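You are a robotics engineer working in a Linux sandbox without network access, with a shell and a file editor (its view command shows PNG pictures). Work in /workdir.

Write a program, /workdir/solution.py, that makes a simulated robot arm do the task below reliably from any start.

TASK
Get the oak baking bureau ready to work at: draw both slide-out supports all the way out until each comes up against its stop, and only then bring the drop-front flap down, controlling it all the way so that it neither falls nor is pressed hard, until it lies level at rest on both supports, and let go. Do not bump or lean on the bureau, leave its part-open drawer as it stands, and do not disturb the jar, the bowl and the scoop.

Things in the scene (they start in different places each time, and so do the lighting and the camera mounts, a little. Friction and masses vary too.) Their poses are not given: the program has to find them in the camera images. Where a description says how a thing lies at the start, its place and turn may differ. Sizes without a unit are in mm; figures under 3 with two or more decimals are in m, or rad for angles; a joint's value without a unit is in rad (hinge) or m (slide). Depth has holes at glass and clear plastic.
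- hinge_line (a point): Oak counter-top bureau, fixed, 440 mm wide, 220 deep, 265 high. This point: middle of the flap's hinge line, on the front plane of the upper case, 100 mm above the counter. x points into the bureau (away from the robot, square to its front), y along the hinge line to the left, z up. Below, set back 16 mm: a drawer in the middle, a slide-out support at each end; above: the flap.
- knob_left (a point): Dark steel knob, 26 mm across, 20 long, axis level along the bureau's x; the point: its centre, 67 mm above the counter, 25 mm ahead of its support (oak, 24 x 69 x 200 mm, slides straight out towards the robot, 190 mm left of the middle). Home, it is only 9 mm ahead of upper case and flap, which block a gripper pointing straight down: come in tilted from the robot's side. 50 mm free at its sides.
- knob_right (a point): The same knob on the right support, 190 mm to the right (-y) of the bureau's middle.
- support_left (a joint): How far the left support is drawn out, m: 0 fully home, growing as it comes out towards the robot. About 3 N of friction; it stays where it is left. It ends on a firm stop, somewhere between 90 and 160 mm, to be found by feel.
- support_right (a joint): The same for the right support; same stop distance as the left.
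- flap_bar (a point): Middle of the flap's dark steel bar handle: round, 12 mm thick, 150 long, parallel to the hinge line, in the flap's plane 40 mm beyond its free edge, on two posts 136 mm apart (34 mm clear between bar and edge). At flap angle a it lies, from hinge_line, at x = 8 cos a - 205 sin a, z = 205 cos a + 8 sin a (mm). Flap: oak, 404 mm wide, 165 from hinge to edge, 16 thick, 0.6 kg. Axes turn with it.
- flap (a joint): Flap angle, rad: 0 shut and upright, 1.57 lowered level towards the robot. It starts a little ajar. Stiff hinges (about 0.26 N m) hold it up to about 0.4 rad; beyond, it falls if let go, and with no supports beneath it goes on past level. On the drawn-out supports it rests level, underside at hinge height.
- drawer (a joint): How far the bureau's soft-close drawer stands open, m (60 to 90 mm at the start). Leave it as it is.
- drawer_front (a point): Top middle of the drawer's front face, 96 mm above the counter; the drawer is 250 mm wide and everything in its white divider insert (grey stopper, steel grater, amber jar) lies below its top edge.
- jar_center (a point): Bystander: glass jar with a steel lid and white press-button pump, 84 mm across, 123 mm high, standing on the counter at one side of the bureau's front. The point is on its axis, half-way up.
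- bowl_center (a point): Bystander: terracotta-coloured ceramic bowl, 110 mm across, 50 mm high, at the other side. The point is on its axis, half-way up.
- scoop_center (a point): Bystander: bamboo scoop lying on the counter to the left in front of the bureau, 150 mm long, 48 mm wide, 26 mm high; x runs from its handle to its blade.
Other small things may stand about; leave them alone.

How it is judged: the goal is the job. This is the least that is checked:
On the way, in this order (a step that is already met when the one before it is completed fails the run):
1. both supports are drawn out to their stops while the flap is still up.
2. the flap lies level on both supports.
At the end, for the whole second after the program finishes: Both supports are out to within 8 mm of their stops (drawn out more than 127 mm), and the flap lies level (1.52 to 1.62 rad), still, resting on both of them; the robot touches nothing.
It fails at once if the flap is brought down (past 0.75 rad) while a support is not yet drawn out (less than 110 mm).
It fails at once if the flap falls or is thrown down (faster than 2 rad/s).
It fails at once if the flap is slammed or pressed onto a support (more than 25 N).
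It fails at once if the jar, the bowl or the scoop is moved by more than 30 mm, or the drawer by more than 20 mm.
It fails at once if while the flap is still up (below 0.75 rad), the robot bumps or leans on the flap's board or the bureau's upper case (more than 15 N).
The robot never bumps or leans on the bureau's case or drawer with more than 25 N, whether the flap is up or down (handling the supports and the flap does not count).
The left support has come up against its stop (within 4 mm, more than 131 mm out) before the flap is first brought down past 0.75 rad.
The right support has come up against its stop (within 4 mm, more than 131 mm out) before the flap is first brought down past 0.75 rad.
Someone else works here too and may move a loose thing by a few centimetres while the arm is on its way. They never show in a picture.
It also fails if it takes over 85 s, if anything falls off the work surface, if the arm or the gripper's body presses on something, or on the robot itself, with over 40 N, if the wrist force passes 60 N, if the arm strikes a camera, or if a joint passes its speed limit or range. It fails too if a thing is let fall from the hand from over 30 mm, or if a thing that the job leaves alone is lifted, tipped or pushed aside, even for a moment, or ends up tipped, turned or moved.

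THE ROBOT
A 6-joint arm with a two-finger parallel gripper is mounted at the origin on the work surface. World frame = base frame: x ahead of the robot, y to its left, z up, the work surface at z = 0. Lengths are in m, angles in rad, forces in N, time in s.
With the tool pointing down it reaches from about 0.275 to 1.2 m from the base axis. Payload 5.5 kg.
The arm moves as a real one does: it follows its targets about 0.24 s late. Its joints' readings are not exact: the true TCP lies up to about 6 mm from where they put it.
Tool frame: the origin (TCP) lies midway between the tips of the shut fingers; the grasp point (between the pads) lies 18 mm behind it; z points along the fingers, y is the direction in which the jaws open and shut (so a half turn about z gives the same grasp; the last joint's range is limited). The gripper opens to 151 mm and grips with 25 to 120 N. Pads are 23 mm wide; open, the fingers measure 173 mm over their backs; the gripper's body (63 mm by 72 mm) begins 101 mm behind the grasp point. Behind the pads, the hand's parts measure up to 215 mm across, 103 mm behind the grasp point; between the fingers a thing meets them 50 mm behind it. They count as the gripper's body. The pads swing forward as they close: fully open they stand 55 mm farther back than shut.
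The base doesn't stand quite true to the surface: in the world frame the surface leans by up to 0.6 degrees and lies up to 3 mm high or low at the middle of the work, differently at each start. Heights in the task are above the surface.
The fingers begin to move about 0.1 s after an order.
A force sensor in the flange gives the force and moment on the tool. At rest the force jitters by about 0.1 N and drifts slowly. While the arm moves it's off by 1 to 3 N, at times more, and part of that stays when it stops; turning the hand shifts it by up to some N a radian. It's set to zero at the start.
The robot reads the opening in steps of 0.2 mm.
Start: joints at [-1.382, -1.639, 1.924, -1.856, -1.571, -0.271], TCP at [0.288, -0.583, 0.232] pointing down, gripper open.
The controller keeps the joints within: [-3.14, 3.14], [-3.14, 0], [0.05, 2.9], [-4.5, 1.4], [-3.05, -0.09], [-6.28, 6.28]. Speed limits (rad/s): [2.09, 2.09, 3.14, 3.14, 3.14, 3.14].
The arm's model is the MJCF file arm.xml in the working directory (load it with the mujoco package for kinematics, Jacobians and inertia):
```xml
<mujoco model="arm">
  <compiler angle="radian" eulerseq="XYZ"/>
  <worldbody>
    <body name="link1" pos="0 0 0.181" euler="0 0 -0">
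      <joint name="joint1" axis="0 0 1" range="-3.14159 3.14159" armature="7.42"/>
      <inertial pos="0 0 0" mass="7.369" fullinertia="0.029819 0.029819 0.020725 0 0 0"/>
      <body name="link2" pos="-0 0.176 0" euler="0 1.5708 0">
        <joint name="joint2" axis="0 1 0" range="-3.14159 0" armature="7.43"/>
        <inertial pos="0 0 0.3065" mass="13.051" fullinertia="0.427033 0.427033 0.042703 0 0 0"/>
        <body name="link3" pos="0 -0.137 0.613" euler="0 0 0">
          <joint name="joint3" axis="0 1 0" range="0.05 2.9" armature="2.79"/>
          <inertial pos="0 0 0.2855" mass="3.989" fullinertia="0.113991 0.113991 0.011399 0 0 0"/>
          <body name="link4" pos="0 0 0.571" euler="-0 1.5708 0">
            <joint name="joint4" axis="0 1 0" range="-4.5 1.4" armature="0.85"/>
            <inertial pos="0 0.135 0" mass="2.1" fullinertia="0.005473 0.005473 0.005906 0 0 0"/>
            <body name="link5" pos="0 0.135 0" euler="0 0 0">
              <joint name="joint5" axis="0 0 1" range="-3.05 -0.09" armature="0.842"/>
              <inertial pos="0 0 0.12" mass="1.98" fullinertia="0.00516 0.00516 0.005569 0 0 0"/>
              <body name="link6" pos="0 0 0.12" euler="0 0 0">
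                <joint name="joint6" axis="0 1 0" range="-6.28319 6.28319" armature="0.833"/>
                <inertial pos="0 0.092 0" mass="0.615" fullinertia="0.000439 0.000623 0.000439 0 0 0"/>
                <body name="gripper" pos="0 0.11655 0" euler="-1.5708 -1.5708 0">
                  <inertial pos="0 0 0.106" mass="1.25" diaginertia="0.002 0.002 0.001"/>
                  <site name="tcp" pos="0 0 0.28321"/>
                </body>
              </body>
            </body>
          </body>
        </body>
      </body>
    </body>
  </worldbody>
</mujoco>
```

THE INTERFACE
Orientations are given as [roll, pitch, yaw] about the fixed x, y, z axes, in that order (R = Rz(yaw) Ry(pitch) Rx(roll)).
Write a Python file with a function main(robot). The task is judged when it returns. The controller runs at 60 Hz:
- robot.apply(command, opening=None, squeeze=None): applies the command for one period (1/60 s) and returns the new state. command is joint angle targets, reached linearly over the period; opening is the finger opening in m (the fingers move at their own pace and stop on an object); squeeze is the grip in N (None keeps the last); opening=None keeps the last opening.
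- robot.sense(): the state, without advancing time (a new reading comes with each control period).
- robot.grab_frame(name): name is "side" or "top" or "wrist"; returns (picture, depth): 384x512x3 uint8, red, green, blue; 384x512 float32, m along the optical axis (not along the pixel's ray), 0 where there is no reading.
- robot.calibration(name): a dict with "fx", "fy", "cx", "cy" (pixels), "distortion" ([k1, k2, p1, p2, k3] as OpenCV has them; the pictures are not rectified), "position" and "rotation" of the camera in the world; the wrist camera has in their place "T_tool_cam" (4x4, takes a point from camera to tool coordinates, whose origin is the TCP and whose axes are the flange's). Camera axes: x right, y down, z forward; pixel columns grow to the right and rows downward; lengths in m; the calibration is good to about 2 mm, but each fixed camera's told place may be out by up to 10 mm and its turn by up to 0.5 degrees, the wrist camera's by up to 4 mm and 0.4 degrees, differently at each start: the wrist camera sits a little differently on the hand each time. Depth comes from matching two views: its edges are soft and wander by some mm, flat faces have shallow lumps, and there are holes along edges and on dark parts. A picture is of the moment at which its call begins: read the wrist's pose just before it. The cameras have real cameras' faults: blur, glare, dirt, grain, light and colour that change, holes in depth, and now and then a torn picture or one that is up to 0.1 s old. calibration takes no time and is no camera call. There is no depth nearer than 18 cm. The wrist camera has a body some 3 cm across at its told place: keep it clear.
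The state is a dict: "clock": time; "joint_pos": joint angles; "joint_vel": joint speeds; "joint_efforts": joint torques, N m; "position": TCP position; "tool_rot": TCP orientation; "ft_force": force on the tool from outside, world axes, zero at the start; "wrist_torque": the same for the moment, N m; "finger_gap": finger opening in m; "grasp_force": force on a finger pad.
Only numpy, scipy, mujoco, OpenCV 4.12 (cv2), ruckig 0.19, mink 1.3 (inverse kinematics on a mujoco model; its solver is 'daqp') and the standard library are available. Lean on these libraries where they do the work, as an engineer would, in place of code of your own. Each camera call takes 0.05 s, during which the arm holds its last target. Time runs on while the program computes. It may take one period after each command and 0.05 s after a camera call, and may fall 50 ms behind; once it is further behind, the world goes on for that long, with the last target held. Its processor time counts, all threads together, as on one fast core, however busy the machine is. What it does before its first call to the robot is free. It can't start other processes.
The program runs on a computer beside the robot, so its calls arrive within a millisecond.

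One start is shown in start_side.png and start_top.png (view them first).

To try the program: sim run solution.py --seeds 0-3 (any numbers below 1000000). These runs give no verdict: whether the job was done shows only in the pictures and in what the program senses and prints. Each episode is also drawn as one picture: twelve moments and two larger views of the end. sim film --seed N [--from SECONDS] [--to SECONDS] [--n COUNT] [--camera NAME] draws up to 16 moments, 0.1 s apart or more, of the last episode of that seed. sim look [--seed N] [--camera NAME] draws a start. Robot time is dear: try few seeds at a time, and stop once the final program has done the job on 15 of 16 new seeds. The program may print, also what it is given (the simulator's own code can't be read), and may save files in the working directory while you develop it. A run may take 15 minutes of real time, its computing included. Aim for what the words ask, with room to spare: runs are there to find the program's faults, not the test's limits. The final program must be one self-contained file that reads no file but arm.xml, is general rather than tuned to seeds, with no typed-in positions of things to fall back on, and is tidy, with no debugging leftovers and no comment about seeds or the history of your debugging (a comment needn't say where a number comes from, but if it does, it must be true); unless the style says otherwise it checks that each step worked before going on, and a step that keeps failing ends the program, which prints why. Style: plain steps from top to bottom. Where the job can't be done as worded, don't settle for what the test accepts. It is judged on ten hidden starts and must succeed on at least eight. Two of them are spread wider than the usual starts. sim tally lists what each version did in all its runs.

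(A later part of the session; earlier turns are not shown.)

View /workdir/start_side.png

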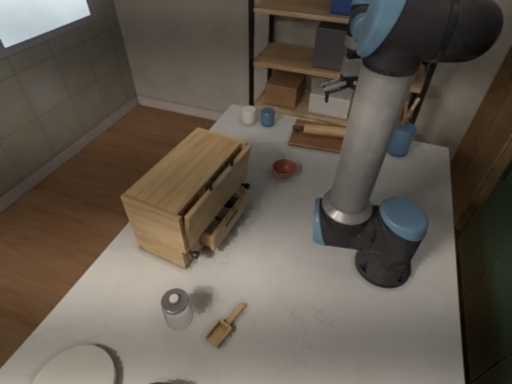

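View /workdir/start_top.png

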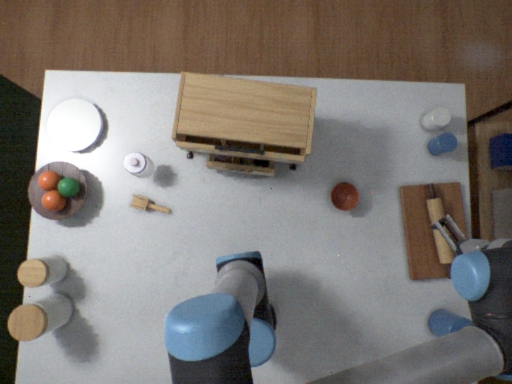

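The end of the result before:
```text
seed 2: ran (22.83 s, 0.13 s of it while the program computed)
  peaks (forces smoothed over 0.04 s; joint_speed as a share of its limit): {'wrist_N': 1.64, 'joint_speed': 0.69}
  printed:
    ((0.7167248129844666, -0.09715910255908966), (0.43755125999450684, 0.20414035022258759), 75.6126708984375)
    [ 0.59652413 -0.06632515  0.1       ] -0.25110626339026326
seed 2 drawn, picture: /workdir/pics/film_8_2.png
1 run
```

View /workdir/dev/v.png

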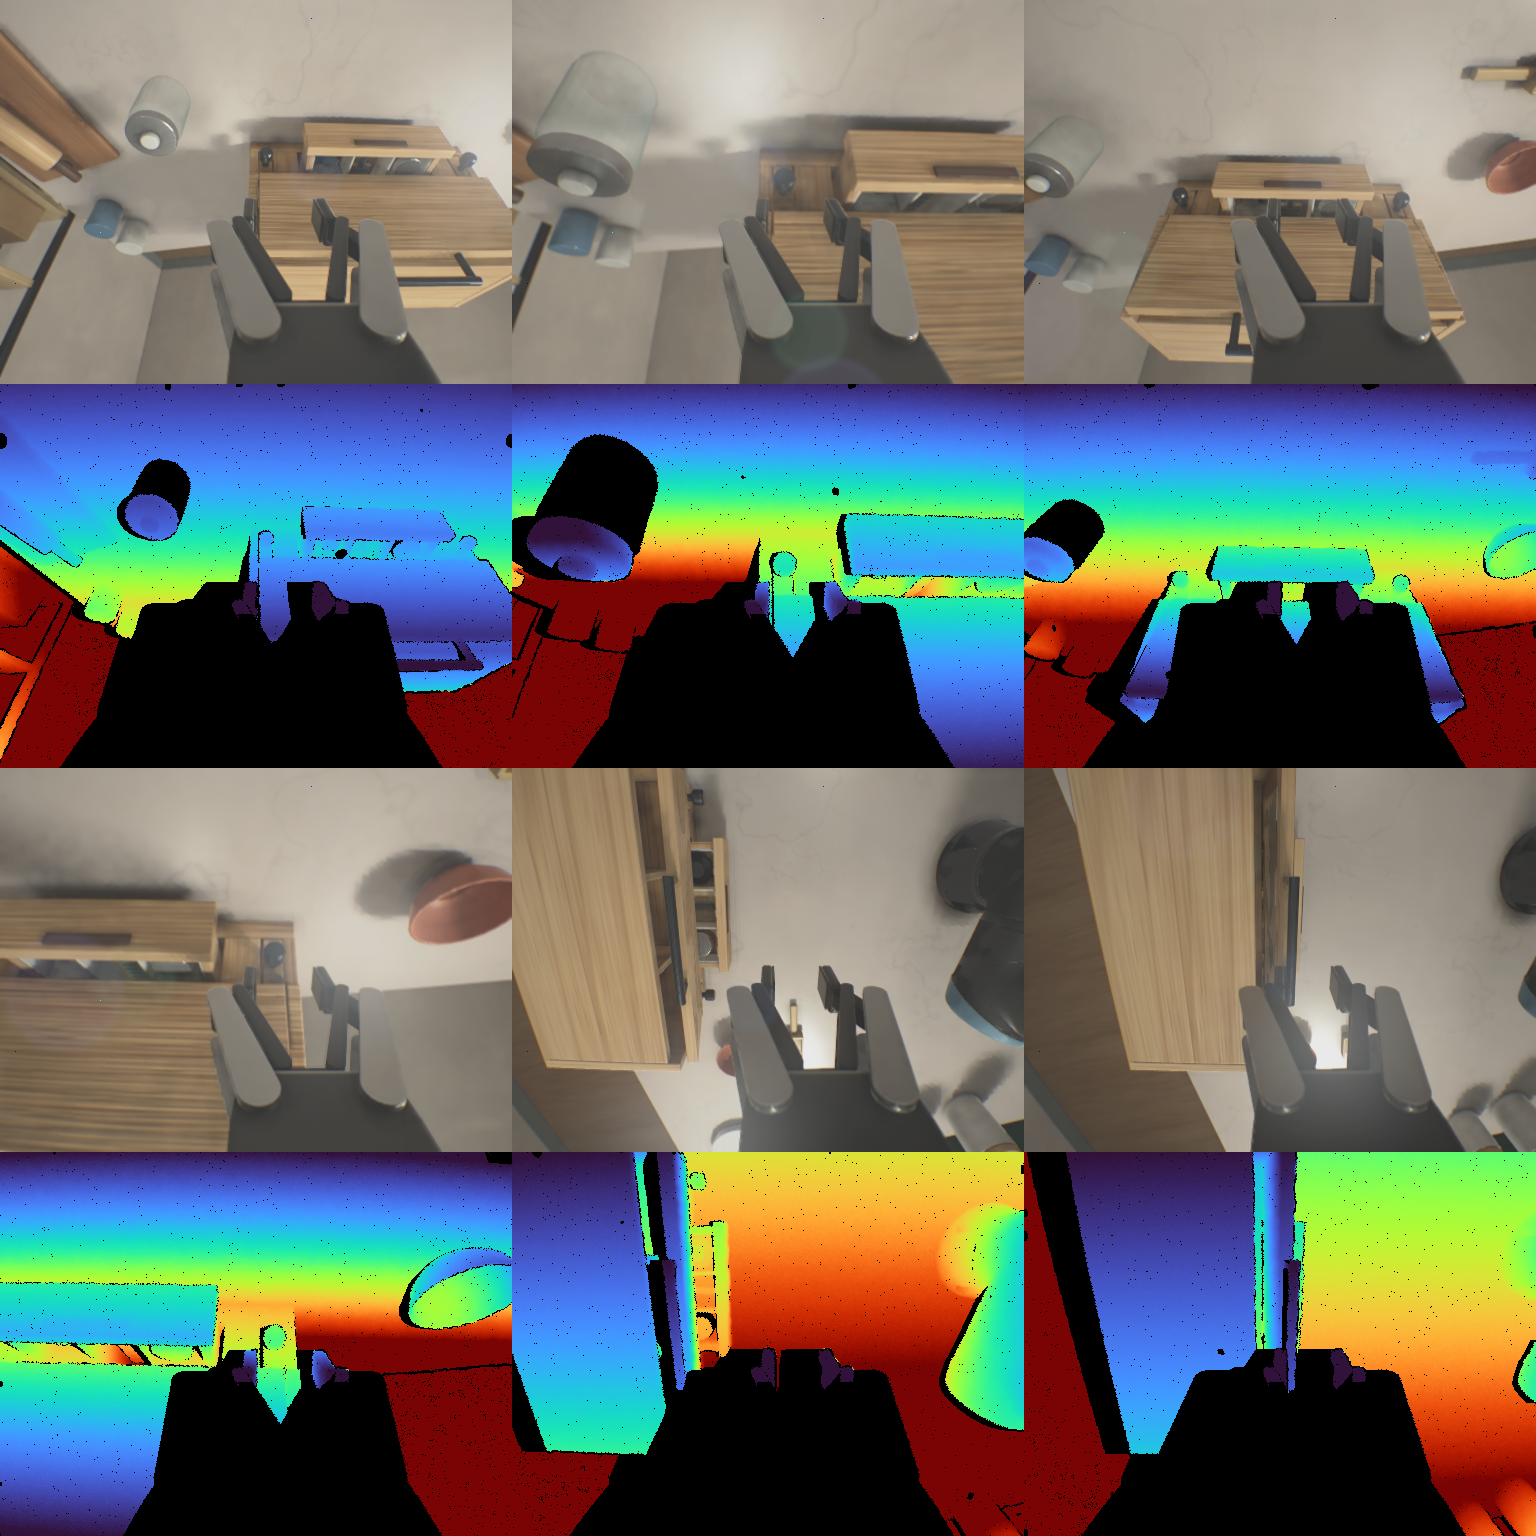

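```bash
cd /workdir; cat > dev/pl.py <<'E'
import pickle,cv2,numpy as np,sys
from scipy.spatial.transform import Rotation as Ro
d,log=pickle.load(open(sys.argv[1],'rb'))
def cloud(v):
    (im,dp),c,s=v
    K=np.array([[c['fx'],0,c['cx']],[0,c['fy'],c['cy']],[0,0,1]])
    u,v=np.meshgrid(np.arange(512.),np.arange(384.))
    n=cv2.undistortPoints(np.stack([u,v],-1).reshape(-1,1,2),K,np.array(c['distortion'])).reshape(384,512,2)
    P=np.dstack([n*dp[...,None],dp])[dp>0]
    if 'T_tool_cam' in c:
        T=c['T_tool_cam']; P=P@T[:3,:3].T+T[:3,3]; return P@Ro.from_euler('xyz',s['tool_rot']).as_matrix().T+s['position'],im[dp>0]
    return P@Ro.from_euler('xyz',c['rotation']).as_matrix().T+c['position'],im[dp>0]
h,yaw=d['pose']; B=Ro.from_euler('z',yaw).as_matrix()
def plot(P,a,b,ra,rb,S=1500):
    W,H=int((ra[1]-ra[0])*S),int((rb[1]-rb[0])*S); im=np.full((H,W,3),255,np.uint8)
    for g in np.arange(-.5,.5,.02):
        col=(0,0,255) if abs(g)<1e-6 else (225,225,225)
        cv2.line(im,(int((g-ra[0])*S),0),(int((g-ra[0])*S),H),col); cv2.line(im,(0,int((rb[1]-g)*S)),(W,int((rb[1]-g)*S)),col)
    u=((P[:,a]-ra[0])*S).astype(int); v=((rb[1]-P[:,b])*S).astype(int); k=(u>=0)&(u<W)&(v>=0)&(v<H)
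    im[v[k],u[k]]=0; return im
o=[]
for n in sys.argv[2:]:
    P,_=cloud(d[n]); P=(P-h)@B; P=P[abs(P[:,1])<.25]
    a=plot(P,0,2,(-.11,.07),(-.12,.23)); cv2.putText(a,n,(5,15),0,.5,(255,0,0))
    b=plot(P[P[:,2]>-.09],0,1,(-.11,.07),(-.25,.25))
    o.append(np.vstack([a,b]))
cv2.imwrite('dev/v.png',np.hstack(o))
E
python dev/pl.py dev/ex0.pkl top side r_high r_pre l_pre bar_front bar
python - <<'E'
import pickle,numpy as np
np.set_printoptions(precision=3,suppress=True,linewidth=150)
d,log=pickle.load(open('/workdir/dev/ex0.pkl','rb'))
for q,s in log[-53:]: print(round(s['clock'],3),round((s['joint_pos'][0]-q[0])*100+1,3),s['finger_gap'],s['ft_force'])
for q,s in log[::40]: print(round(s['clock'],2),(s['joint_pos']-q)*1000,s['ft_force'])
E
```

View /workdir/dev/v.png

View /workdir/pics/film_8_2.png

```text
20.433 0.995 0.040077 [-1.712 -1.297 -0.328]
20.45 0.996 0.040077 [-1.799 -1.208 -0.507]
20.467 0.997 0.040077 [-1.742 -1.021 -0.796]
20.583 -0.001 0.040077 [-1.643 -1.243 -0.536]
20.6 -0.001 0.040077 [-1.73  -1.274 -0.551]
20.617 -0.0 0.040077 [-1.65  -1.382 -0.669]
20.633 0.009 0.040077 [-2.043 -1.979 -0.138]
20.65 0.039 0.040077 [-1.7   -1.713 -0.515]
20.667 0.087 0.040077 [-1.305 -1.659 -0.355]
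20.683 0.145 0.03843 [-1.165 -1.262 -0.593]
20.7 0.208 0.036234 [-1.077 -1.07  -0.557]
20.717 0.274 0.033672 [-1.121 -1.171 -0.573]
20.733 0.339 0.030927 [-1.937 -1.47  -0.747]
20.75 0.402 0.028365 [-1.506 -0.981 -0.243]
20.767 0.462 0.02562 [-0.904 -1.139 -0.138]
20.783 0.517 0.023058000000000002 [-1.206 -1.22  -0.618]
20.8 0.569 0.020313 [-1.218 -1.477 -0.049]
20.817 0.616 0.017751 [-1.459 -1.193 -0.103]
20.833 0.659 0.015006 [-1.425 -1.527 -0.404]
20.85 0.698 0.012444 [-1.258 -1.615 -0.252]
20.867 0.733 0.010797000000000001 [-1.201 -2.093 -0.32 ]
20.883 0.764 0.010248 [-1.307 -1.481 -0.168]
20.9 0.793 0.010065000000000001 [-1.505 -1.999  0.154]
20.917 0.818 0.010065000000000001 [-1.036 -1.326  0.019]
20.933 0.839 0.010065000000000001 [-0.932 -1.08  -0.071]
20.95 0.859 0.010065000000000001 [-1.082 -1.482 -0.188]
20.967 0.876 0.010065000000000001 [-0.941 -1.655  0.087]
20.983 0.892 0.010065000000000001 [-0.937 -1.51  -0.319]
21.0 0.905 0.010065000000000001 [-1.042 -1.143 -0.02 ]
21.017 0.917 0.010065000000000001 [-0.854 -0.899  0.035]
21.033 0.927 0.010065000000000001 [-0.93  -0.907 -0.347]
21.05 0.937 0.010065000000000001 [-1.061 -0.707 -0.02 ]
21.067 0.944 0.010065000000000001 [-1.133 -0.875 -0.069]
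21.083 0.952 0.010065000000000001 [-0.814 -0.732 -0.334]
21.1 0.958 0.010065000000000001 [-0.72  -0.708 -0.276]
21.117 0.963 0.010065000000000001 [-1.143 -1.049 -0.047]
21.133 0.968 0.010065000000000001 [-1.224 -1.09  -0.108]
21.15 0.972 0.010065000000000001 [-1.161 -1.234 -0.366]
21.167 0.976 0.010065000000000001 [-1.124 -1.253  0.064]
21.183 0.979 0.010065000000000001 [-1.286 -0.922 -0.069]
21.2 0.981 0.010065000000000001 [-1.303 -1.242 -0.331]
21.217 0.984 0.010065000000000001 [-1.123 -0.608 -0.121]
21.233 0.986 0.010065000000000001 [-1.262 -0.852 -0.222]
21.25 0.987 0.010065000000000001 [-1.079 -1.188 -0.31 ]
21.267 0.989 0.010065000000000001 [-1.204 -1.318 -0.153]
21.283 0.99 0.010065000000000001 [-1.343 -1.147 -0.344]
21.3 0.992 0.010065000000000001 [-1.405 -0.874 -0.3  ]
21.317 0.993 0.010065000000000001 [-1.114 -1.241 -0.094]
21.333 0.994 0.010065000000000001 [-1.228 -1.038  0.056]
21.35 0.995 0.010065000000000001 [-1.106 -1.037 -0.133]
21.367 0.996 0.010065000000000001 [-1.351 -1.155 -0.519]
21.383 0.996 0.010065000000000001 [-1.009 -1.009 -0.386]
21.4 0.997 0.010065000000000001 [-1.03  -1.165 -0.316]
0.12 [-0.003  0.012  0.011 -0.013  0.002 -0.003] [-0.195 -0.013  0.25 ]
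0.78 [ -0.009  12.71   63.543 -74.377  -0.001   0.   ] [-0.532 -1.153  0.17 ]
1.45 [ 0.004  0.101  0.392 -0.488  0.003 -0.   ] [ 0.112 -0.157 -0.187]
2.12 [  -1.4    108.197  -90.038   13.881  -62.839 -208.075] [-0.129 -1.483 -0.645]
2.78 [  -1.286  130.775 -105.358   14.758  -70.563 -513.418] [-2.37  -0.878 -1.415]
3.45 [ -1.188  53.58  -48.519  12.396 -38.895 -83.91 ] [-4.267  1.573 -1.331]
4.12 [-0.007  0.265 -0.248  0.083 -0.219 -0.418] [-3.903 -0.602 -0.322]
4.83 [-32.699 -79.333 -78.275 230.406 -19.382 -49.681] [-3.402  0.764 -0.531]
5.5 [-22.553 -40.711 -40.319  70.622 -15.029 -30.372] [-4.783 -0.371 -2.341]
6.17 [-0.123 -0.205 -0.201  0.357 -0.09  -0.17 ] [-3.862 -0.048 -0.904]
6.93 [  14.04    68.5     66.607 -229.201   44.839   34.763] [-3.179 -0.364 -0.298]
7.6 [  7.254  21.902  21.389 -39.871  17.05   14.337] [-3.683 -0.059  0.407]
8.27 [ 0.033  0.099  0.1   -0.18   0.089  0.072] [-3.743  0.131 -0.958]
8.93 [-214.426    0.812   -7.478   49.167   51.802 -193.84 ] [-4.398 -1.021 -1.291]
9.6 [-28.164   0.28   -3.55   14.924  15.485 -29.996] [-3.656 -0.174 -1.125]
10.27 [-0.121  0.002 -0.017  0.07   0.088 -0.136] [-3.75  -0.767 -1.449]
10.98 [-227.375  -76.914   19.883   52.837   69.806 -183.263] [-3.436 -1.667 -0.786]
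11.65 [-26.24  -17.76    7.321  14.437  17.118 -26.996] [-3.776 -0.367 -0.835]
12.32 [-0.112 -0.079  0.036  0.067  0.081 -0.121] [-3.971 -0.6   -0.805]
12.98 [  3.354 -91.523 -46.749 275.435  13.327  12.264] [-3.923 -1.285 -1.266]
13.65 [  1.253 -15.09  -10.33   24.161   4.274   3.999] [-3.129  0.063 -1.48 ]
14.47 [-0.093  0.078  0.076 -0.064 -0.088 -0.087] [-3.643  0.44  -1.019]
15.13 [  -3.369   92.227   46.914 -282.503  -13.36   -12.299] [-2.908  0.16  -0.28 ]
15.8 [ -0.971  11.607   7.849 -18.683  -3.351  -3.139] [-3.938  0.731 -0.046]
16.47 [ 0.735 -0.666  0.773 -0.817 -0.765  0.725] [-3.618 -0.376 -1.059]
17.13 [  89.578   -8.603   72.43  -139.774  -20.334  425.678] [-4.004  0.083 -1.752]
17.8 [  91.121   -8.632   73.494 -142.225  -20.513  339.033] [-1.396 -1.822  0.137]
18.47 [ 2.658 -0.62   2.363 -3.43  -1.124  4.752] [-1.242 -0.788  0.446]
19.18 [-11.515 -34.877  28.111  19.613  -0.019 -11.526] [-2.115 -0.552 -1.215]
19.85 [ -5.098 -15.863  11.43    7.98    0.017  -5.04 ] [-1.207 -1.921 -0.437]
20.62 [-10.003  -0.029   0.018   0.018  -0.001  -0.01 ] [-1.65  -1.382 -0.669]
21.28 [-0.096 -0.002 -0.004  0.    -0.    -0.002] [-1.343 -1.147 -0.344]
```

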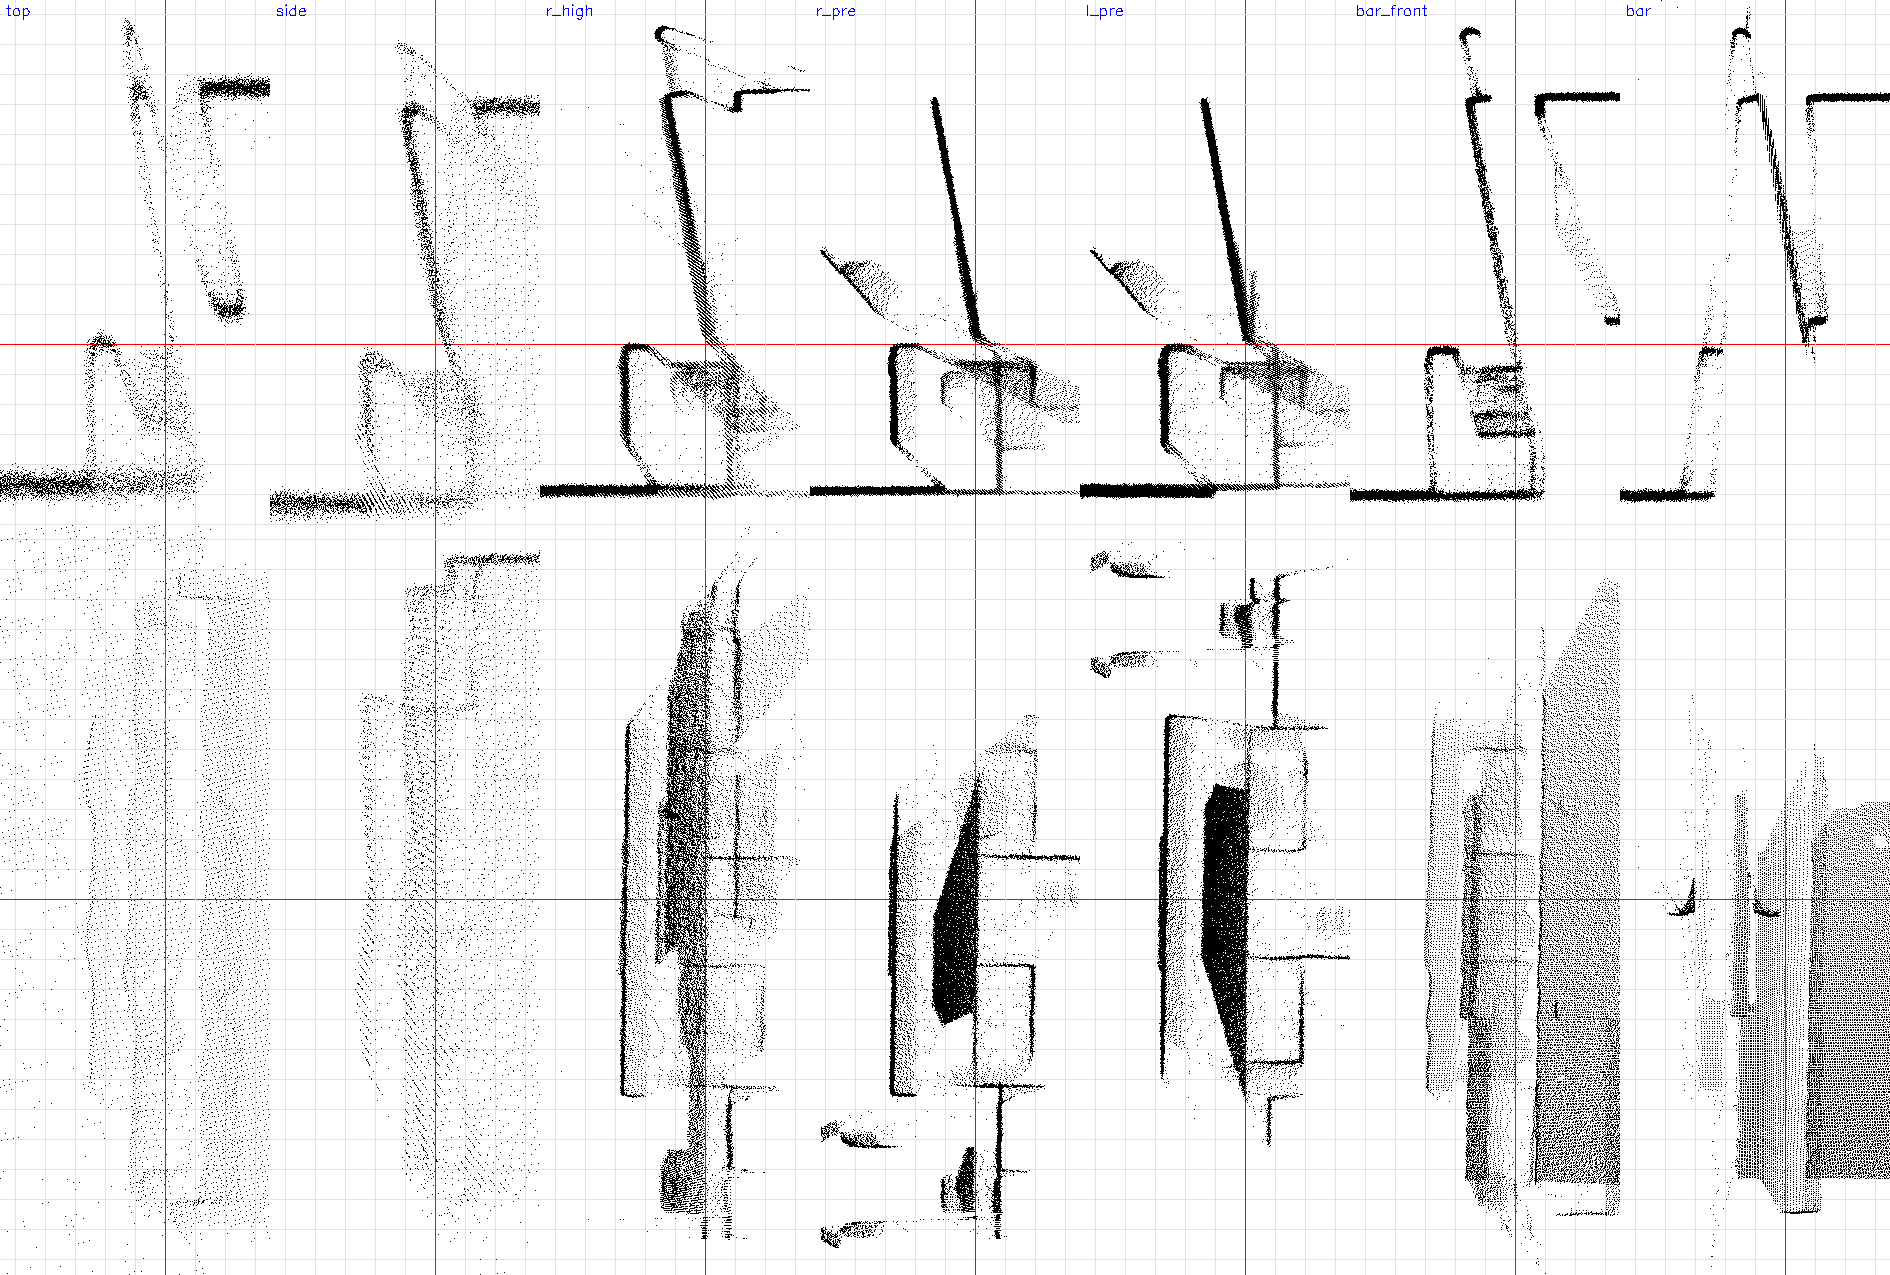

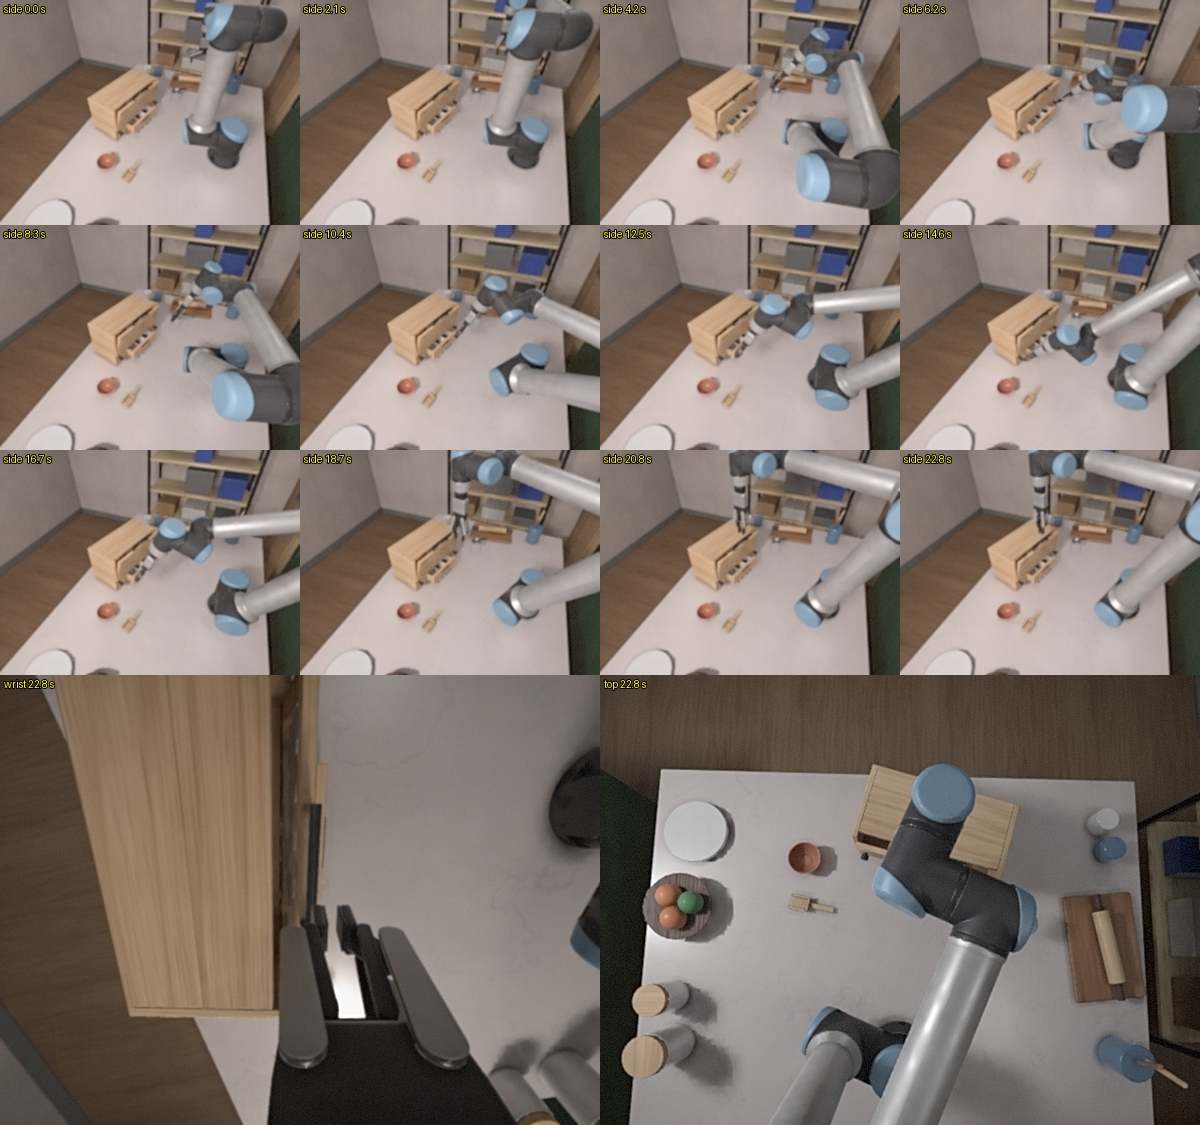

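```bash
cd /workdir; cat > solution.py <<'E'
"""Draw out both supports of the baking bureau, then lower its flap onto them.

The bureau's frame has its origin in the middle of the hinge line, x into the
bureau, y to the left and z up. Lengths are in m, angles in rad, forces in N.
"""
from dataclasses import dataclass

import cv2
import mink
import mujoco
import numpy as np
from ruckig import InputParameter, Ruckig, Trajectory
from scipy.optimize import least_squares
from scipy.spatial.transform import Rotation

DT = 1 / 60
X, Y, Z = np.eye(3)

# The bureau.
WIDTH, DEPTH, HEIGHT = 0.440, 0.220, 0.265
HINGE_HEIGHT = 0.100
KNOB_X, KNOB_Y, KNOB_Z = -0.009, 0.190, -0.033
KNOB_WIDTH, KNOB_LENGTH = 0.026, 0.020
NEAREST_STOP, FARTHEST_STOP = 0.090, 0.160
BAR_WIDTH, BAR_REACH, BAR_OFFSET = 0.012, 0.205, 0.008
LEVEL = np.pi / 2
SIDES = {"right": -1, "left": 1}

# The arm.
LEAD = 0.12             # s: the part of the arm's lag that is cancelled by commanding ahead
COMPLIANCE = 1.5e-4     # m/s per N with which the hand gives way to what it holds
BUMP_FORCE = 10.0
SQUEEZE = 25.0
TRIES = 3

# Drawing a support. The hand starts leaning back, to pass under the flap, and
# takes a more upright grip part-way out, to keep the wrist off the robot's base.
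LEANING, UPRIGHT = np.radians(40), np.radians(18)
REGRIP_AT = 0.070
KNOB_OPENING = 0.046
KNOB_DEPTH = 0.013      # the knob's centre behind the fingertips
STANDOFF = 0.070
PULL_SPEED, FEEL_SPEED = 0.060, 0.008
STOP_FORCE = 10.0

# Lowering the flap.
BAR_OPENING = 0.036
BAR_DEPTH = 0.018       # the bar's axis behind the fingertips
SWING_SPEED, LANDING_SPEED = 0.20, 0.015    # rad/s
LANDING_ZONE = 0.06     # rad either side of level
LANDING_FORCE = 3.5


class StepFailed(Exception):
    """A step did not work; the message says why."""


def check(condition, reason):
    if not condition:
        raise StepFailed(reason)


def with_retries(name, step, *args):
    for _ in range(TRIES):
        try:
            return step(*args)
        except StepFailed as failure:
            print(f"{name}: {failure}")
    raise StepFailed(f"{name} failed {TRIES} times")


# ---------------------------------------------------------------- the arm

def profile(start, end, speed, acceleration):
    """Jerk-limited positions from start to end, one for each control period."""
    request = InputParameter(len(start))
    request.current_position, request.target_position = list(start), list(end)
    request.max_velocity, request.max_acceleration = list(speed), list(acceleration)
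    request.max_jerk = [8 * a for a in acceleration]
    path = Trajectory(len(start))
    Ruckig(len(start)).calculate(request, path)
    times = np.arange(DT, path.duration + DT, DT).clip(max=path.duration)
    return [np.array(path.at_time(t)[0]) for t in times]


class Arm:
    """Drives the TCP. `pos` and `rot` are its target, `force` the smoothed, tared wrist force."""

    def __init__(self, robot):
        self.robot = robot
        self.model = mujoco.MjModel.from_xml_path("arm.xml")
        self.kinematics = mink.Configuration(self.model)
        self.task = mink.FrameTask("tcp", "site", position_cost=1.0, orientation_cost=0.3)
        self.limits = [mink.ConfigurationLimit(self.model)]
        self.state = robot.sense()
        self.joints = np.array(self.state["joint_pos"])
        self.pos, self.rot = self.forward(self.joints)
        self.opening = self.state["finger_gap"]
        self.bias, self.force = np.zeros(3), np.zeros(3)

    def forward(self, joints):
        self.kinematics.update(joints)
        pose = self.kinematics.get_transform_frame_to_world("tcp", "site")
        return pose.translation().copy(), pose.rotation().as_matrix()

    def inverse(self, pos, rot, seed, iterations):
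        self.kinematics.update(seed)
        self.task.set_target(mink.SE3.from_rotation_and_translation(mink.SO3.from_matrix(rot), pos))
        for _ in range(iterations):
            velocity = mink.solve_ik(self.kinematics, [self.task], DT, "daqp", 1e-6, limits=self.limits)
            self.kinematics.integrate_inplace(velocity, DT)
        joints = self.kinematics.q
        check(np.linalg.norm(self.forward(joints)[0] - pos) < 0.003, "the pose is out of reach")
        return joints

    def command(self, joints):
        ahead = joints + LEAD * (joints - self.joints) / DT
        self.joints = joints
        self.state = self.robot.apply(ahead, opening=self.opening, squeeze=SQUEEZE)
        self.force += 0.4 * (self.state["ft_force"] - self.bias - self.force)

    def servo(self, pos, rot=None):
        """One control period towards a nearby pose."""
        rot = self.rot if rot is None else rot
        self.command(self.inverse(pos, rot, self.joints, 2))
        self.pos, self.rot = pos, rot

    def give(self, *axes):
        """This period's share of yielding to the force along the axes."""
        return sum(axis * (axis @ self.force) for axis in axes) * COMPLIANCE * DT

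    def wait(self, seconds):
        for _ in range(round(seconds / DT)):
            self.command(self.joints)

    def tare(self):
        readings = []
        for _ in range(10):
            self.wait(DT)
            readings.append(self.state["ft_force"])
        self.bias, self.force = np.mean(readings, axis=0), np.zeros(3)

    def swing(self, pos, rot, seed):
        """Move in joint space to the pose's solution nearest the seed."""
        goal = self.inverse(pos, rot, seed, 40)
        for joints in profile(self.joints, goal, [1.2, 1.2, 1.5, 1.8, 1.8, 2.2], [2.5, 2.5, 3, 4, 4, 5]):
            self.command(joints)
        self.pos, self.rot = pos, rot

    def move(self, pos, rot=None, speed=0.25, guarded=False):
        """Move in a straight line. A guarded move backs off and fails if the hand meets anything."""
        start, start_rot = self.pos, self.rot
        turn = Rotation.from_matrix((start_rot if rot is None else rot) @ start_rot.T).as_rotvec()
        seconds = max(np.linalg.norm(pos - start) / speed, np.linalg.norm(turn) / 1.2, 0.05)
        ramp = 0.15 + speed
        for (share,) in profile([0], [1], [1 / seconds], [1 / (seconds * ramp)]):
            self.servo(start + share * (pos - start), Rotation.from_rotvec(share * turn).as_matrix() @ start_rot)
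            if guarded and np.linalg.norm(self.force) > BUMP_FORCE:
                self.move(start, start_rot)
                raise StepFailed("the hand met something on its way")

    def grip(self, width):
        """Close slowly on a part of the given width, letting it centre the hand."""
        self.wait(0.15)
        self.tare()
        self.opening = min(self.opening, width + 0.012)
        while self.opening > width - 0.008:
            self.opening -= 0.020 * DT
            self.servo(self.pos + 2 * self.give(self.rot[:, 1]))
        self.opening = 0.0
        for _ in range(20):
            self.servo(self.pos + self.give(self.rot[:, 1]))

    def holds(self, width):
        return abs(self.state["finger_gap"] - width) < 0.004 and self.state["grasp_force"] > 0.3 * SQUEEZE

    def release(self, opening):
        self.opening = opening
        self.wait(0.4)


# ---------------------------------------------------------------- seeing

@dataclass
class Bureau:
    """Where the bureau stands, and the angle of its flap."""
    origin: np.ndarray
    axes: np.ndarray
    flap: float = 0.0

    def world(self, point):
        return self.origin + self.axes @ point

    def local(self, points):
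        return (points - self.origin) @ self.axes

    def hand(self, lean, spin=0.0):
        """Fingers down and leaning into the bureau; unspun, the jaws lie along the
        hinge and the camera is on the robot's side."""
        return self.axes @ Rotation.from_euler("YZ", [np.pi - lean, spin]).as_matrix()


def knob_at(side, drawn):
    return np.array([KNOB_X - drawn, side * KNOB_Y, KNOB_Z])


def bar_at(angle):
    return Rotation.from_euler("y", -angle).apply([BAR_OFFSET, 0, BAR_REACH])


def scan(arm, camera):
    """World points from the median of three depth pictures, without the smeared edges."""
    arm.wait(0.35)
    state, lens = arm.robot.sense(), arm.robot.calibration(camera)
    depth = np.median([arm.robot.grab_frame(camera)[1] for _ in range(3)], axis=0).astype(np.float32)
    step = cv2.morphologyEx(depth, cv2.MORPH_GRADIENT, np.ones((3, 3), np.uint8))
    rows, columns = np.nonzero((depth > 0) & (step < 0.035 * depth))
    matrix = np.array([[lens["fx"], 0, lens["cx"]], [0, lens["fy"], lens["cy"]], [0, 0, 1]])
    pixels = np.column_stack([columns, rows]).astype(np.float32)[:, None]
    rays = cv2.undistortPoints(pixels, matrix, np.asarray(lens["distortion"]))[:, 0]
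    points = np.column_stack([rays, np.ones(len(rays))]) * depth[rows, columns, None]
    if camera != "wrist":
        return Rotation.from_euler("xyz", lens["rotation"]).apply(points) + lens["position"]
    mount = np.asarray(lens["T_tool_cam"])
    points = points @ mount[:3, :3].T + mount[:3, 3]
    fingers = (np.abs(points[:, 0]) < 0.03) & (np.abs(points[:, 1]) < 0.06) & (points[:, 2] < 0.01)
    return Rotation.from_euler("xyz", state["tool_rot"]).apply(points[~fingers]) + state["position"]


def within(points, centre, half_size):
    return points[(np.abs(points - centre) < half_size).all(axis=1)]


def fit_plane(points, axis, name):
    """The plane normal @ p = offset through most of the points, its normal roughly along `axis`."""
    check(len(points) > 300, f"{name} is not in view")
    points = points[::1 + len(points) // 3000]
    terms = points.copy()
    terms[:, axis] = 1
    start = np.linalg.lstsq(terms, points[:, axis], rcond=None)[0]
    fit = least_squares(lambda c: terms @ c - points[:, axis], start, lambda c: terms, loss="cauchy", f_scale=0.002)
    check(np.median(np.abs(fit.fun)) < 0.004, f"{name} does not look flat")
    normal = -fit.x
    normal[axis] = 1
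    return normal / np.linalg.norm(normal), fit.x[axis] / np.linalg.norm(normal)


def find_bureau(arm):
    """Rough pose from the top camera: the rectangle at the height of the bureau's top."""
    points = within(scan(arm, "top"), [0.7, 0, 0.15], [0.5, 0.7, 0.2])
    up, counter = fit_plane(points[np.abs(points[:, 2]) < 0.035], 2, "the counter")
    top = points[np.abs(points @ up - counter - HEIGHT) < 0.012, :2]
    check(len(top) > 1000, "nothing has the bureau's height")
    cells = ((top - top.min(axis=0)) / 0.005).astype(int)
    grid = np.zeros(cells.max(axis=0) + 1, np.uint8)
    grid[tuple(cells.T)] = 1
    grid = cv2.morphologyEx(grid, cv2.MORPH_CLOSE, np.ones((3, 3), np.uint8))
    grid = cv2.morphologyEx(grid, cv2.MORPH_OPEN, np.ones((7, 7), np.uint8))
    count, labels, stats, _ = cv2.connectedComponentsWithStats(grid)
    check(count > 1, "nothing has the bureau's size")
    top = top[labels[tuple(cells.T)] == 1 + stats[1:, cv2.CC_STAT_AREA].argmax()]
    _, size, degrees = cv2.minAreaRect(top.astype(np.float32))
    check(abs(max(size) - WIDTH) < 0.04 and abs(min(size) - DEPTH) < 0.06, "the top has the wrong size")
    yaw = np.radians((degrees + (90 if size[0] > size[1] else 0) + 90) % 180 - 90)
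    axes = Rotation.from_euler("z", yaw).as_matrix()
    low, high = np.percentile(top @ axes[:2, :2], [0.5, 99.5], axis=0)
    return Bureau(axes @ [high[0] - DEPTH, (low[1] + high[1]) / 2, HINGE_HEIGHT], axes)


def align_bureau(bureau, points):
    """Refine the pose and the flap's angle: the flap's face meets hinge height along the hinge line."""
    local = bureau.local(points)
    up, counter = fit_plane(within(local, [-0.1, 0, -HINGE_HEIGHT], [0.1, 0.3, 0.025]), 2, "the counter")
    face, offset = fit_plane(within(local, [-0.03, 0, 0.085], [0.06, 0.18, 0.055]), 0, "the flap")
    along = np.cross(up, face)
    along /= np.linalg.norm(along)
    hinge = np.linalg.solve([up, face, along], [counter + HINGE_HEIGHT, offset, 0])
    check(np.linalg.norm(hinge) < 0.04 and along[1] > np.cos(0.1), "the bureau is not where it was seen")
    bureau.origin = bureau.world(hinge)
    bureau.axes = bureau.axes @ np.column_stack([np.cross(along, up), along, up])
    bureau.flap = np.arcsin(face @ up)


def find_knob(bureau, points, side):
    """How far the knob is drawn out, and how far to the left of its expected line it lies."""
    lane = within(bureau.local(points), knob_at(side, 0.08), [0.11, 0.035, 0.015])
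    check(len(lane) > 100, "the knob is not in view")
    knob = lane[lane[:, 0] < np.percentile(lane[:, 0], 4) + 0.8 * KNOB_LENGTH]
    low, high = np.percentile(knob[:, 1], [2, 98])
    check(abs(high - low - KNOB_WIDTH) < 0.010, "what was seen is not knob-sized")
    front = np.percentile(knob[:, 0], 25)
    return KNOB_X - KNOB_LENGTH / 2 - front, (low + high) / 2 - side * KNOB_Y


def find_bar(bureau, points):
    """The middle of the bar in the bureau's frame, from a circle fitted to its cross-section."""
    expected = bar_at(bureau.flap)
    section = within(bureau.local(points), expected, [0.025, 0.05, 0.02])[:, ::2]
    check(len(section) > 60, "the bar is not in view")
    start = np.median(section, axis=0) - [0, BAR_WIDTH / 2]
    fit = least_squares(lambda c: np.linalg.norm(section - c, axis=1) - BAR_WIDTH / 2, start,
                        loss="cauchy", f_scale=0.001)
    check(np.median(np.abs(fit.fun)) < 0.002, "what was seen is not bar-shaped")
    return np.array([fit.x[0], 0, fit.x[1]])


# ---------------------------------------------------------------- the supports

def knob_pose(bureau, side, drawn, lean, standoff=0.0):
    rot = bureau.hand(lean)
    return bureau.world(knob_at(side, drawn + 0.002)) + (KNOB_DEPTH - standoff) * rot[:, 2], rot


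def pull(arm, bureau, distance, speed, end_speed):
    """Pull the held knob up to `distance`, giving way sideways. Returns the distance
    covered and whether the support's stop was met."""
    inward, left, up = bureau.axes.T
    covered, pace = 0.0, end_speed
    while covered < distance:
        if arm.force @ inward > STOP_FORCE:
            return covered, True
        check(arm.holds(KNOB_WIDTH), "the knob slipped from the fingers")
        pace = min(speed, pace + 0.15 * DT, np.sqrt(end_speed ** 2 + 0.3 * (distance - covered)))
        covered += pace * DT
        arm.servo(arm.pos - pace * DT * inward + arm.give(left, up))
    return covered, False


def take_knob(arm):
    arm.grip(KNOB_WIDTH)
    check(arm.holds(KNOB_WIDTH), "the fingers missed the knob")


def draw_support(arm, bureau, side, clear_until):
    """Draw one support to its stop, which lies beyond `clear_until`. Returns how far it came out."""
    arm.move(*knob_pose(bureau, side, 0, LEANING, STANDOFF))
    points = scan(arm, "wrist")
    align_bureau(bureau, points)
    drawn, sideways = find_knob(bureau, points, side)
    bureau.origin = bureau.world(sideways * Y)
    print('DBG',bureau,drawn,sideways)

    lean = LEANING if drawn < REGRIP_AT - 0.005 else UPRIGHT
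    arm.move(*knob_pose(bureau, side, drawn, lean, STANDOFF - 0.02))
    arm.tare()
    arm.move(*knob_pose(bureau, side, drawn, lean), speed=0.05, guarded=True)
    try:
        take_knob(arm)
        if lean == LEANING:
            covered, stopped = pull(arm, bureau, REGRIP_AT - drawn, PULL_SPEED, 0.002)
            check(not stopped, "the support jammed")
            drawn += covered
            arm.wait(0.15)
            arm.release(KNOB_OPENING)
            rot = bureau.hand(UPRIGHT)
            arm.move(arm.pos + KNOB_DEPTH * (rot - arm.rot)[:, 2], rot)
            take_knob(arm)
        covered, stopped = pull(arm, bureau, clear_until - drawn, PULL_SPEED, FEEL_SPEED)
        drawn += covered
        if not stopped:
            covered, stopped = pull(arm, bureau, FARTHEST_STOP + 0.01 - drawn, FEEL_SPEED, FEEL_SPEED)
            drawn += covered
        check(stopped, "no stop was felt")
        arm.wait(0.3)
        check(arm.force @ bureau.axes[:, 0] > 0.7 * STOP_FORCE, "the resistance did not last")
        for _ in range(20):
            arm.servo(arm.pos + arm.give(*bureau.axes.T))
    finally:
        arm.release(KNOB_OPENING)
        arm.move(arm.pos - (STANDOFF + KNOB_DEPTH) * arm.rot[:, 2])

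    seen, _ = find_knob(bureau, scan(arm, "wrist"), side)
    print('DBG',drawn,seen,_)
    check(seen > NEAREST_STOP - 0.005 and abs(seen - drawn) < 0.008, "the support did not come with the hand")
    return min(seen, drawn)


# ---------------------------------------------------------------- the flap

def take_bar(arm, bureau):
    rot = bureau.hand(0, -np.pi / 2)
    up = bureau.axes[:, 2]
    arm.opening = BAR_OPENING
    arm.move(bureau.world(bar_at(bureau.flap) + [-0.05, 0, 0.06]), rot)
    bar = find_bar(bureau, scan(arm, "wrist"))
    print('DBG bar',bar-bar_at(bureau.flap))
    bureau.origin = bureau.world(bar - bar_at(bureau.flap))
    grasp = bureau.world(bar_at(bureau.flap)) - BAR_DEPTH * up
    arm.move(grasp + 0.045 * up)
    arm.tare()
    arm.move(grasp, speed=0.05, guarded=True)
    arm.grip(BAR_WIDTH)
    if not arm.holds(BAR_WIDTH):
        arm.release(BAR_OPENING)
        arm.move(grasp + 0.06 * up)
        raise StepFailed("the fingers missed the bar")


def lower_flap(arm, bureau):
    """Carry the bar round the hinge, letting it turn between the pads, until the supports take the flap."""
    _, left, up = bureau.axes.T
    angle, pace, carrying = bureau.flap, 0.0, None
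    while True:
        check(arm.holds(BAR_WIDTH), "the bar slipped from the fingers")
        check(angle < LEVEL + 1.5 * LANDING_ZONE, "the flap went past level without meeting the supports")
        to_zone = max(LEVEL - LANDING_ZONE - angle, 0)
        pace = min(SWING_SPEED, pace + 0.3 * DT, np.sqrt(LANDING_SPEED ** 2 + 0.4 * to_zone))
        arc = bureau.axes @ (bar_at(angle + pace * DT) - bar_at(angle))
        outward = bureau.axes @ bar_at(angle) / BAR_REACH
        angle += pace * DT
        arm.servo(arm.pos + arc + arm.give(outward, left))
        lift = arm.force @ up
        if to_zone > 0:
            carrying = lift if carrying is None else carrying + 0.03 * (lift - carrying)
        if angle > LEVEL - 2 * LANDING_ZONE and lift > carrying + LANDING_FORCE:
            break
    print('DBG landed',angle,carrying,arm.state['clock'])
    arm.wait(0.4)
    arm.release(BAR_OPENING - 0.006)
    arm.move(arm.pos + 0.08 * up)


def flap_angle_when_down(arm, bureau):
    board = within(bureau.local(scan(arm, "wrist")), [-0.09, 0, 0.016], [0.06, 0.18, 0.03])
    normal, _ = fit_plane(board, 2, "the lowered flap")
    return LEVEL - np.arcsin(normal[0])


# ---------------------------------------------------------------- the job

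def do_job(arm):
    bureau = with_retries("finding the bureau", find_bureau, arm)

    # Rise clear of the counter and swing round to its right end, turning the camera to the robot's side.
    arm.opening = KNOB_OPENING
    arm.move(arm.pos + 0.08 * Z)
    seed = arm.joints + [0.5, 0, 0.3, -0.4, 0.2, 2.5]
    arm.swing(bureau.world([-0.14, -KNOB_Y, 0.16]), bureau.hand(np.radians(30)), seed)

    # Both supports share one stop distance, so the second need only be felt for at the last.
    clear_until = NEAREST_STOP - 0.005
    for name, side in SIDES.items():
        arm.move(bureau.world([-0.12, side * KNOB_Y, 0.08]), bureau.hand(np.radians(25)))
        stop = with_retries(f"drawing the {name} support", draw_support, arm, bureau, side, clear_until)
        print(f"{name} support is at its stop, {1000 * stop:.0f} mm out", arm.state['clock'])
        clear_until = stop - 0.010

    arm.move(bureau.world([-0.17, KNOB_Y / 2, 0.25]), bureau.hand(0, -np.pi / 4))
    with_retries("taking the bar", take_bar, arm, bureau)
    lower_flap(arm, bureau)

    angle = with_retries("looking at the flap", flap_angle_when_down, arm, bureau)
    check(abs(angle - LEVEL) < 0.04, f"the flap came to rest at {angle:.2f} rad")
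    print(f"flap lies on the supports at {angle:.3f} rad")


def main(robot):
    try:
        do_job(Arm(robot))
    except StepFailed as failure:
        print(f"Stopped: {failure}")
E
cat > dev/wrap.py <<'E'
import sys,os,pickle,numpy as np
sys.path.insert(0,'/workdir'); os.chdir('/workdir')
import solution
class W:
    def __init__(s,r): s.r=r; s.log=[]; s.fr=[]
    def apply(s,q,opening=None,squeeze=None):
        st=s.r.apply(q,opening=opening,squeeze=squeeze)
        f=sys._getframe(2); names=[]
        while f and len(names)<4: names.append(f.f_code.co_name); f=f.f_back
        a=sys._getframe(1).f_locals['self']
        s.log.append((np.array(q),opening,st,names,a.pos.copy(),a.bias.copy())); return st
    def sense(s): return s.r.sense()
    def calibration(s,n): return s.r.calibration(n)
    def grab_frame(s,n):
        st=s.r.sense(); f=s.r.grab_frame(n); s.fr.append((n,f,s.r.calibration(n),st)); return f
def main(robot):
    w=W(robot)
    try: solution.main(w)
    finally:
        i=0
        while os.path.exists(f'/workdir/dev/run{i}.pkl'): i+=1
        pickle.dump((w.log,w.fr),open(f'/workdir/dev/run{i}.pkl','wb')); print('log',i)
E
cat > dev/off.py <<'E'
import sys,pickle,glob,numpy as np
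sys.path.insert(0,'/workdir')
import solution as S
np.set_printoptions(precision=4,suppress=True)
class R:
    def __init__(s,v): s.v=v
    def sense(s): return s.v[2]
    def calibration(s,n): return s.v[1]
    def grab_frame(s,n): return s.v[0]
class A:
    def __init__(s,v): s.robot=R(v)
    def wait(s,t): pass
if __name__=='__main__':
  for f in sorted(glob.glob('dev/cap*.pkl')):
    d=pickle.load(open(f,'rb')); a=A((*d['top'],d['s'])); b=S.find_bureau(a)
    P=b.local(S.scan(a,'top')); z0=np.median(P[abs(P[:,2]+.1)<.03,2]); j=P[(abs(P[:,2]-z0-.115)<.02)&(abs(P[:,1])>.24)&(abs(P[:,1])<.5)&(P[:,0]>-.35)&(P[:,0]<.05)]
    print(f,b.origin,np.degrees(np.arctan2(b.axes[1,0],b.axes[0,0])),np.degrees(np.arctan2(b.origin[1],b.origin[0])),'jar',np.median(j,0))
  d,log=pickle.load(open('dev/ex0.pkl','rb'))
  b=S.find_bureau(A(d['top']))
  for n,side in (('r_pre',-1),('l_pre',1)):
    p=S.scan(A(d[n]),'wrist'); S.align_bureau(b,p); k=S.find_knob(b,p,side); print(b,k); b.origin=b.world(k[1]*S.Y)
  for n in ('bar_front','bar'): print(S.find_bar(b,S.scan(A(d[n]),'wrist'))-S.bar_at(b.flap))
E
python dev/off.py
```

```text
dev/cap0.pkl [0.6477 0.0262 0.1   ] 2.3746762275695805 2.313682565226493 jar [-0.0652 -0.3476  0.014 ]
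dev/cap1.pkl [ 0.6346 -0.0416  0.1   ] 4.609676361083984 -3.753146129187441 jar [-0.0498 -0.3919  0.0181]
dev/cap2.pkl [ 0.5927 -0.0665  0.1   ] -14.535362243652346 -6.398127082734835 jar [-0.0784 -0.3594  0.0154]
dev/cap3.pkl [0.5928 0.1223 0.1   ] 13.983275413513182 11.658228484982013 jar [-0.0722  0.3664  0.014 ]
dev/cap4.pkl [ 0.6591 -0.0021  0.1   ] -1.4902038574218752 -0.18046272625871862 jar [-0.0561  0.3685  0.0005]
dev/cap5.pkl [0.5951 0.0353 0.1   ] -4.213111877441406 3.3921443126388153 jar [-0.0918 -0.3443  0.0038]
dev/cap6.pkl [ 0.6479 -0.0666  0.1   ] -2.075462341308594 -5.870761836306461 jar [-0.0503 -0.3914  0.0204]
Bureau(origin=array([ 0.5984, -0.0681,  0.1037]), axes=array([[ 0.9651,  0.262 , -0.0047],
       [-0.262 ,  0.965 , -0.0087],
       [ 0.0023,  0.0096,  1.    ]]), flap=np.float64(0.1749524967930184)) (np.float64(0.00211735192628007), np.float64(-0.0060561941350927295))
Bureau(origin=array([ 0.5966, -0.0739,  0.1021]), axes=array([[ 0.965 ,  0.262 , -0.0106],
       [-0.2622,  0.9649, -0.0151],
       [ 0.0062,  0.0173,  0.9998]]), flap=np.float64(0.17560871619518773)) (np.float64(0.0013705913652063417), np.float64(0.002764725984315597))
[-0.0021  0.     -0.0015]
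[-0.0024  0.     -0.0016]
```

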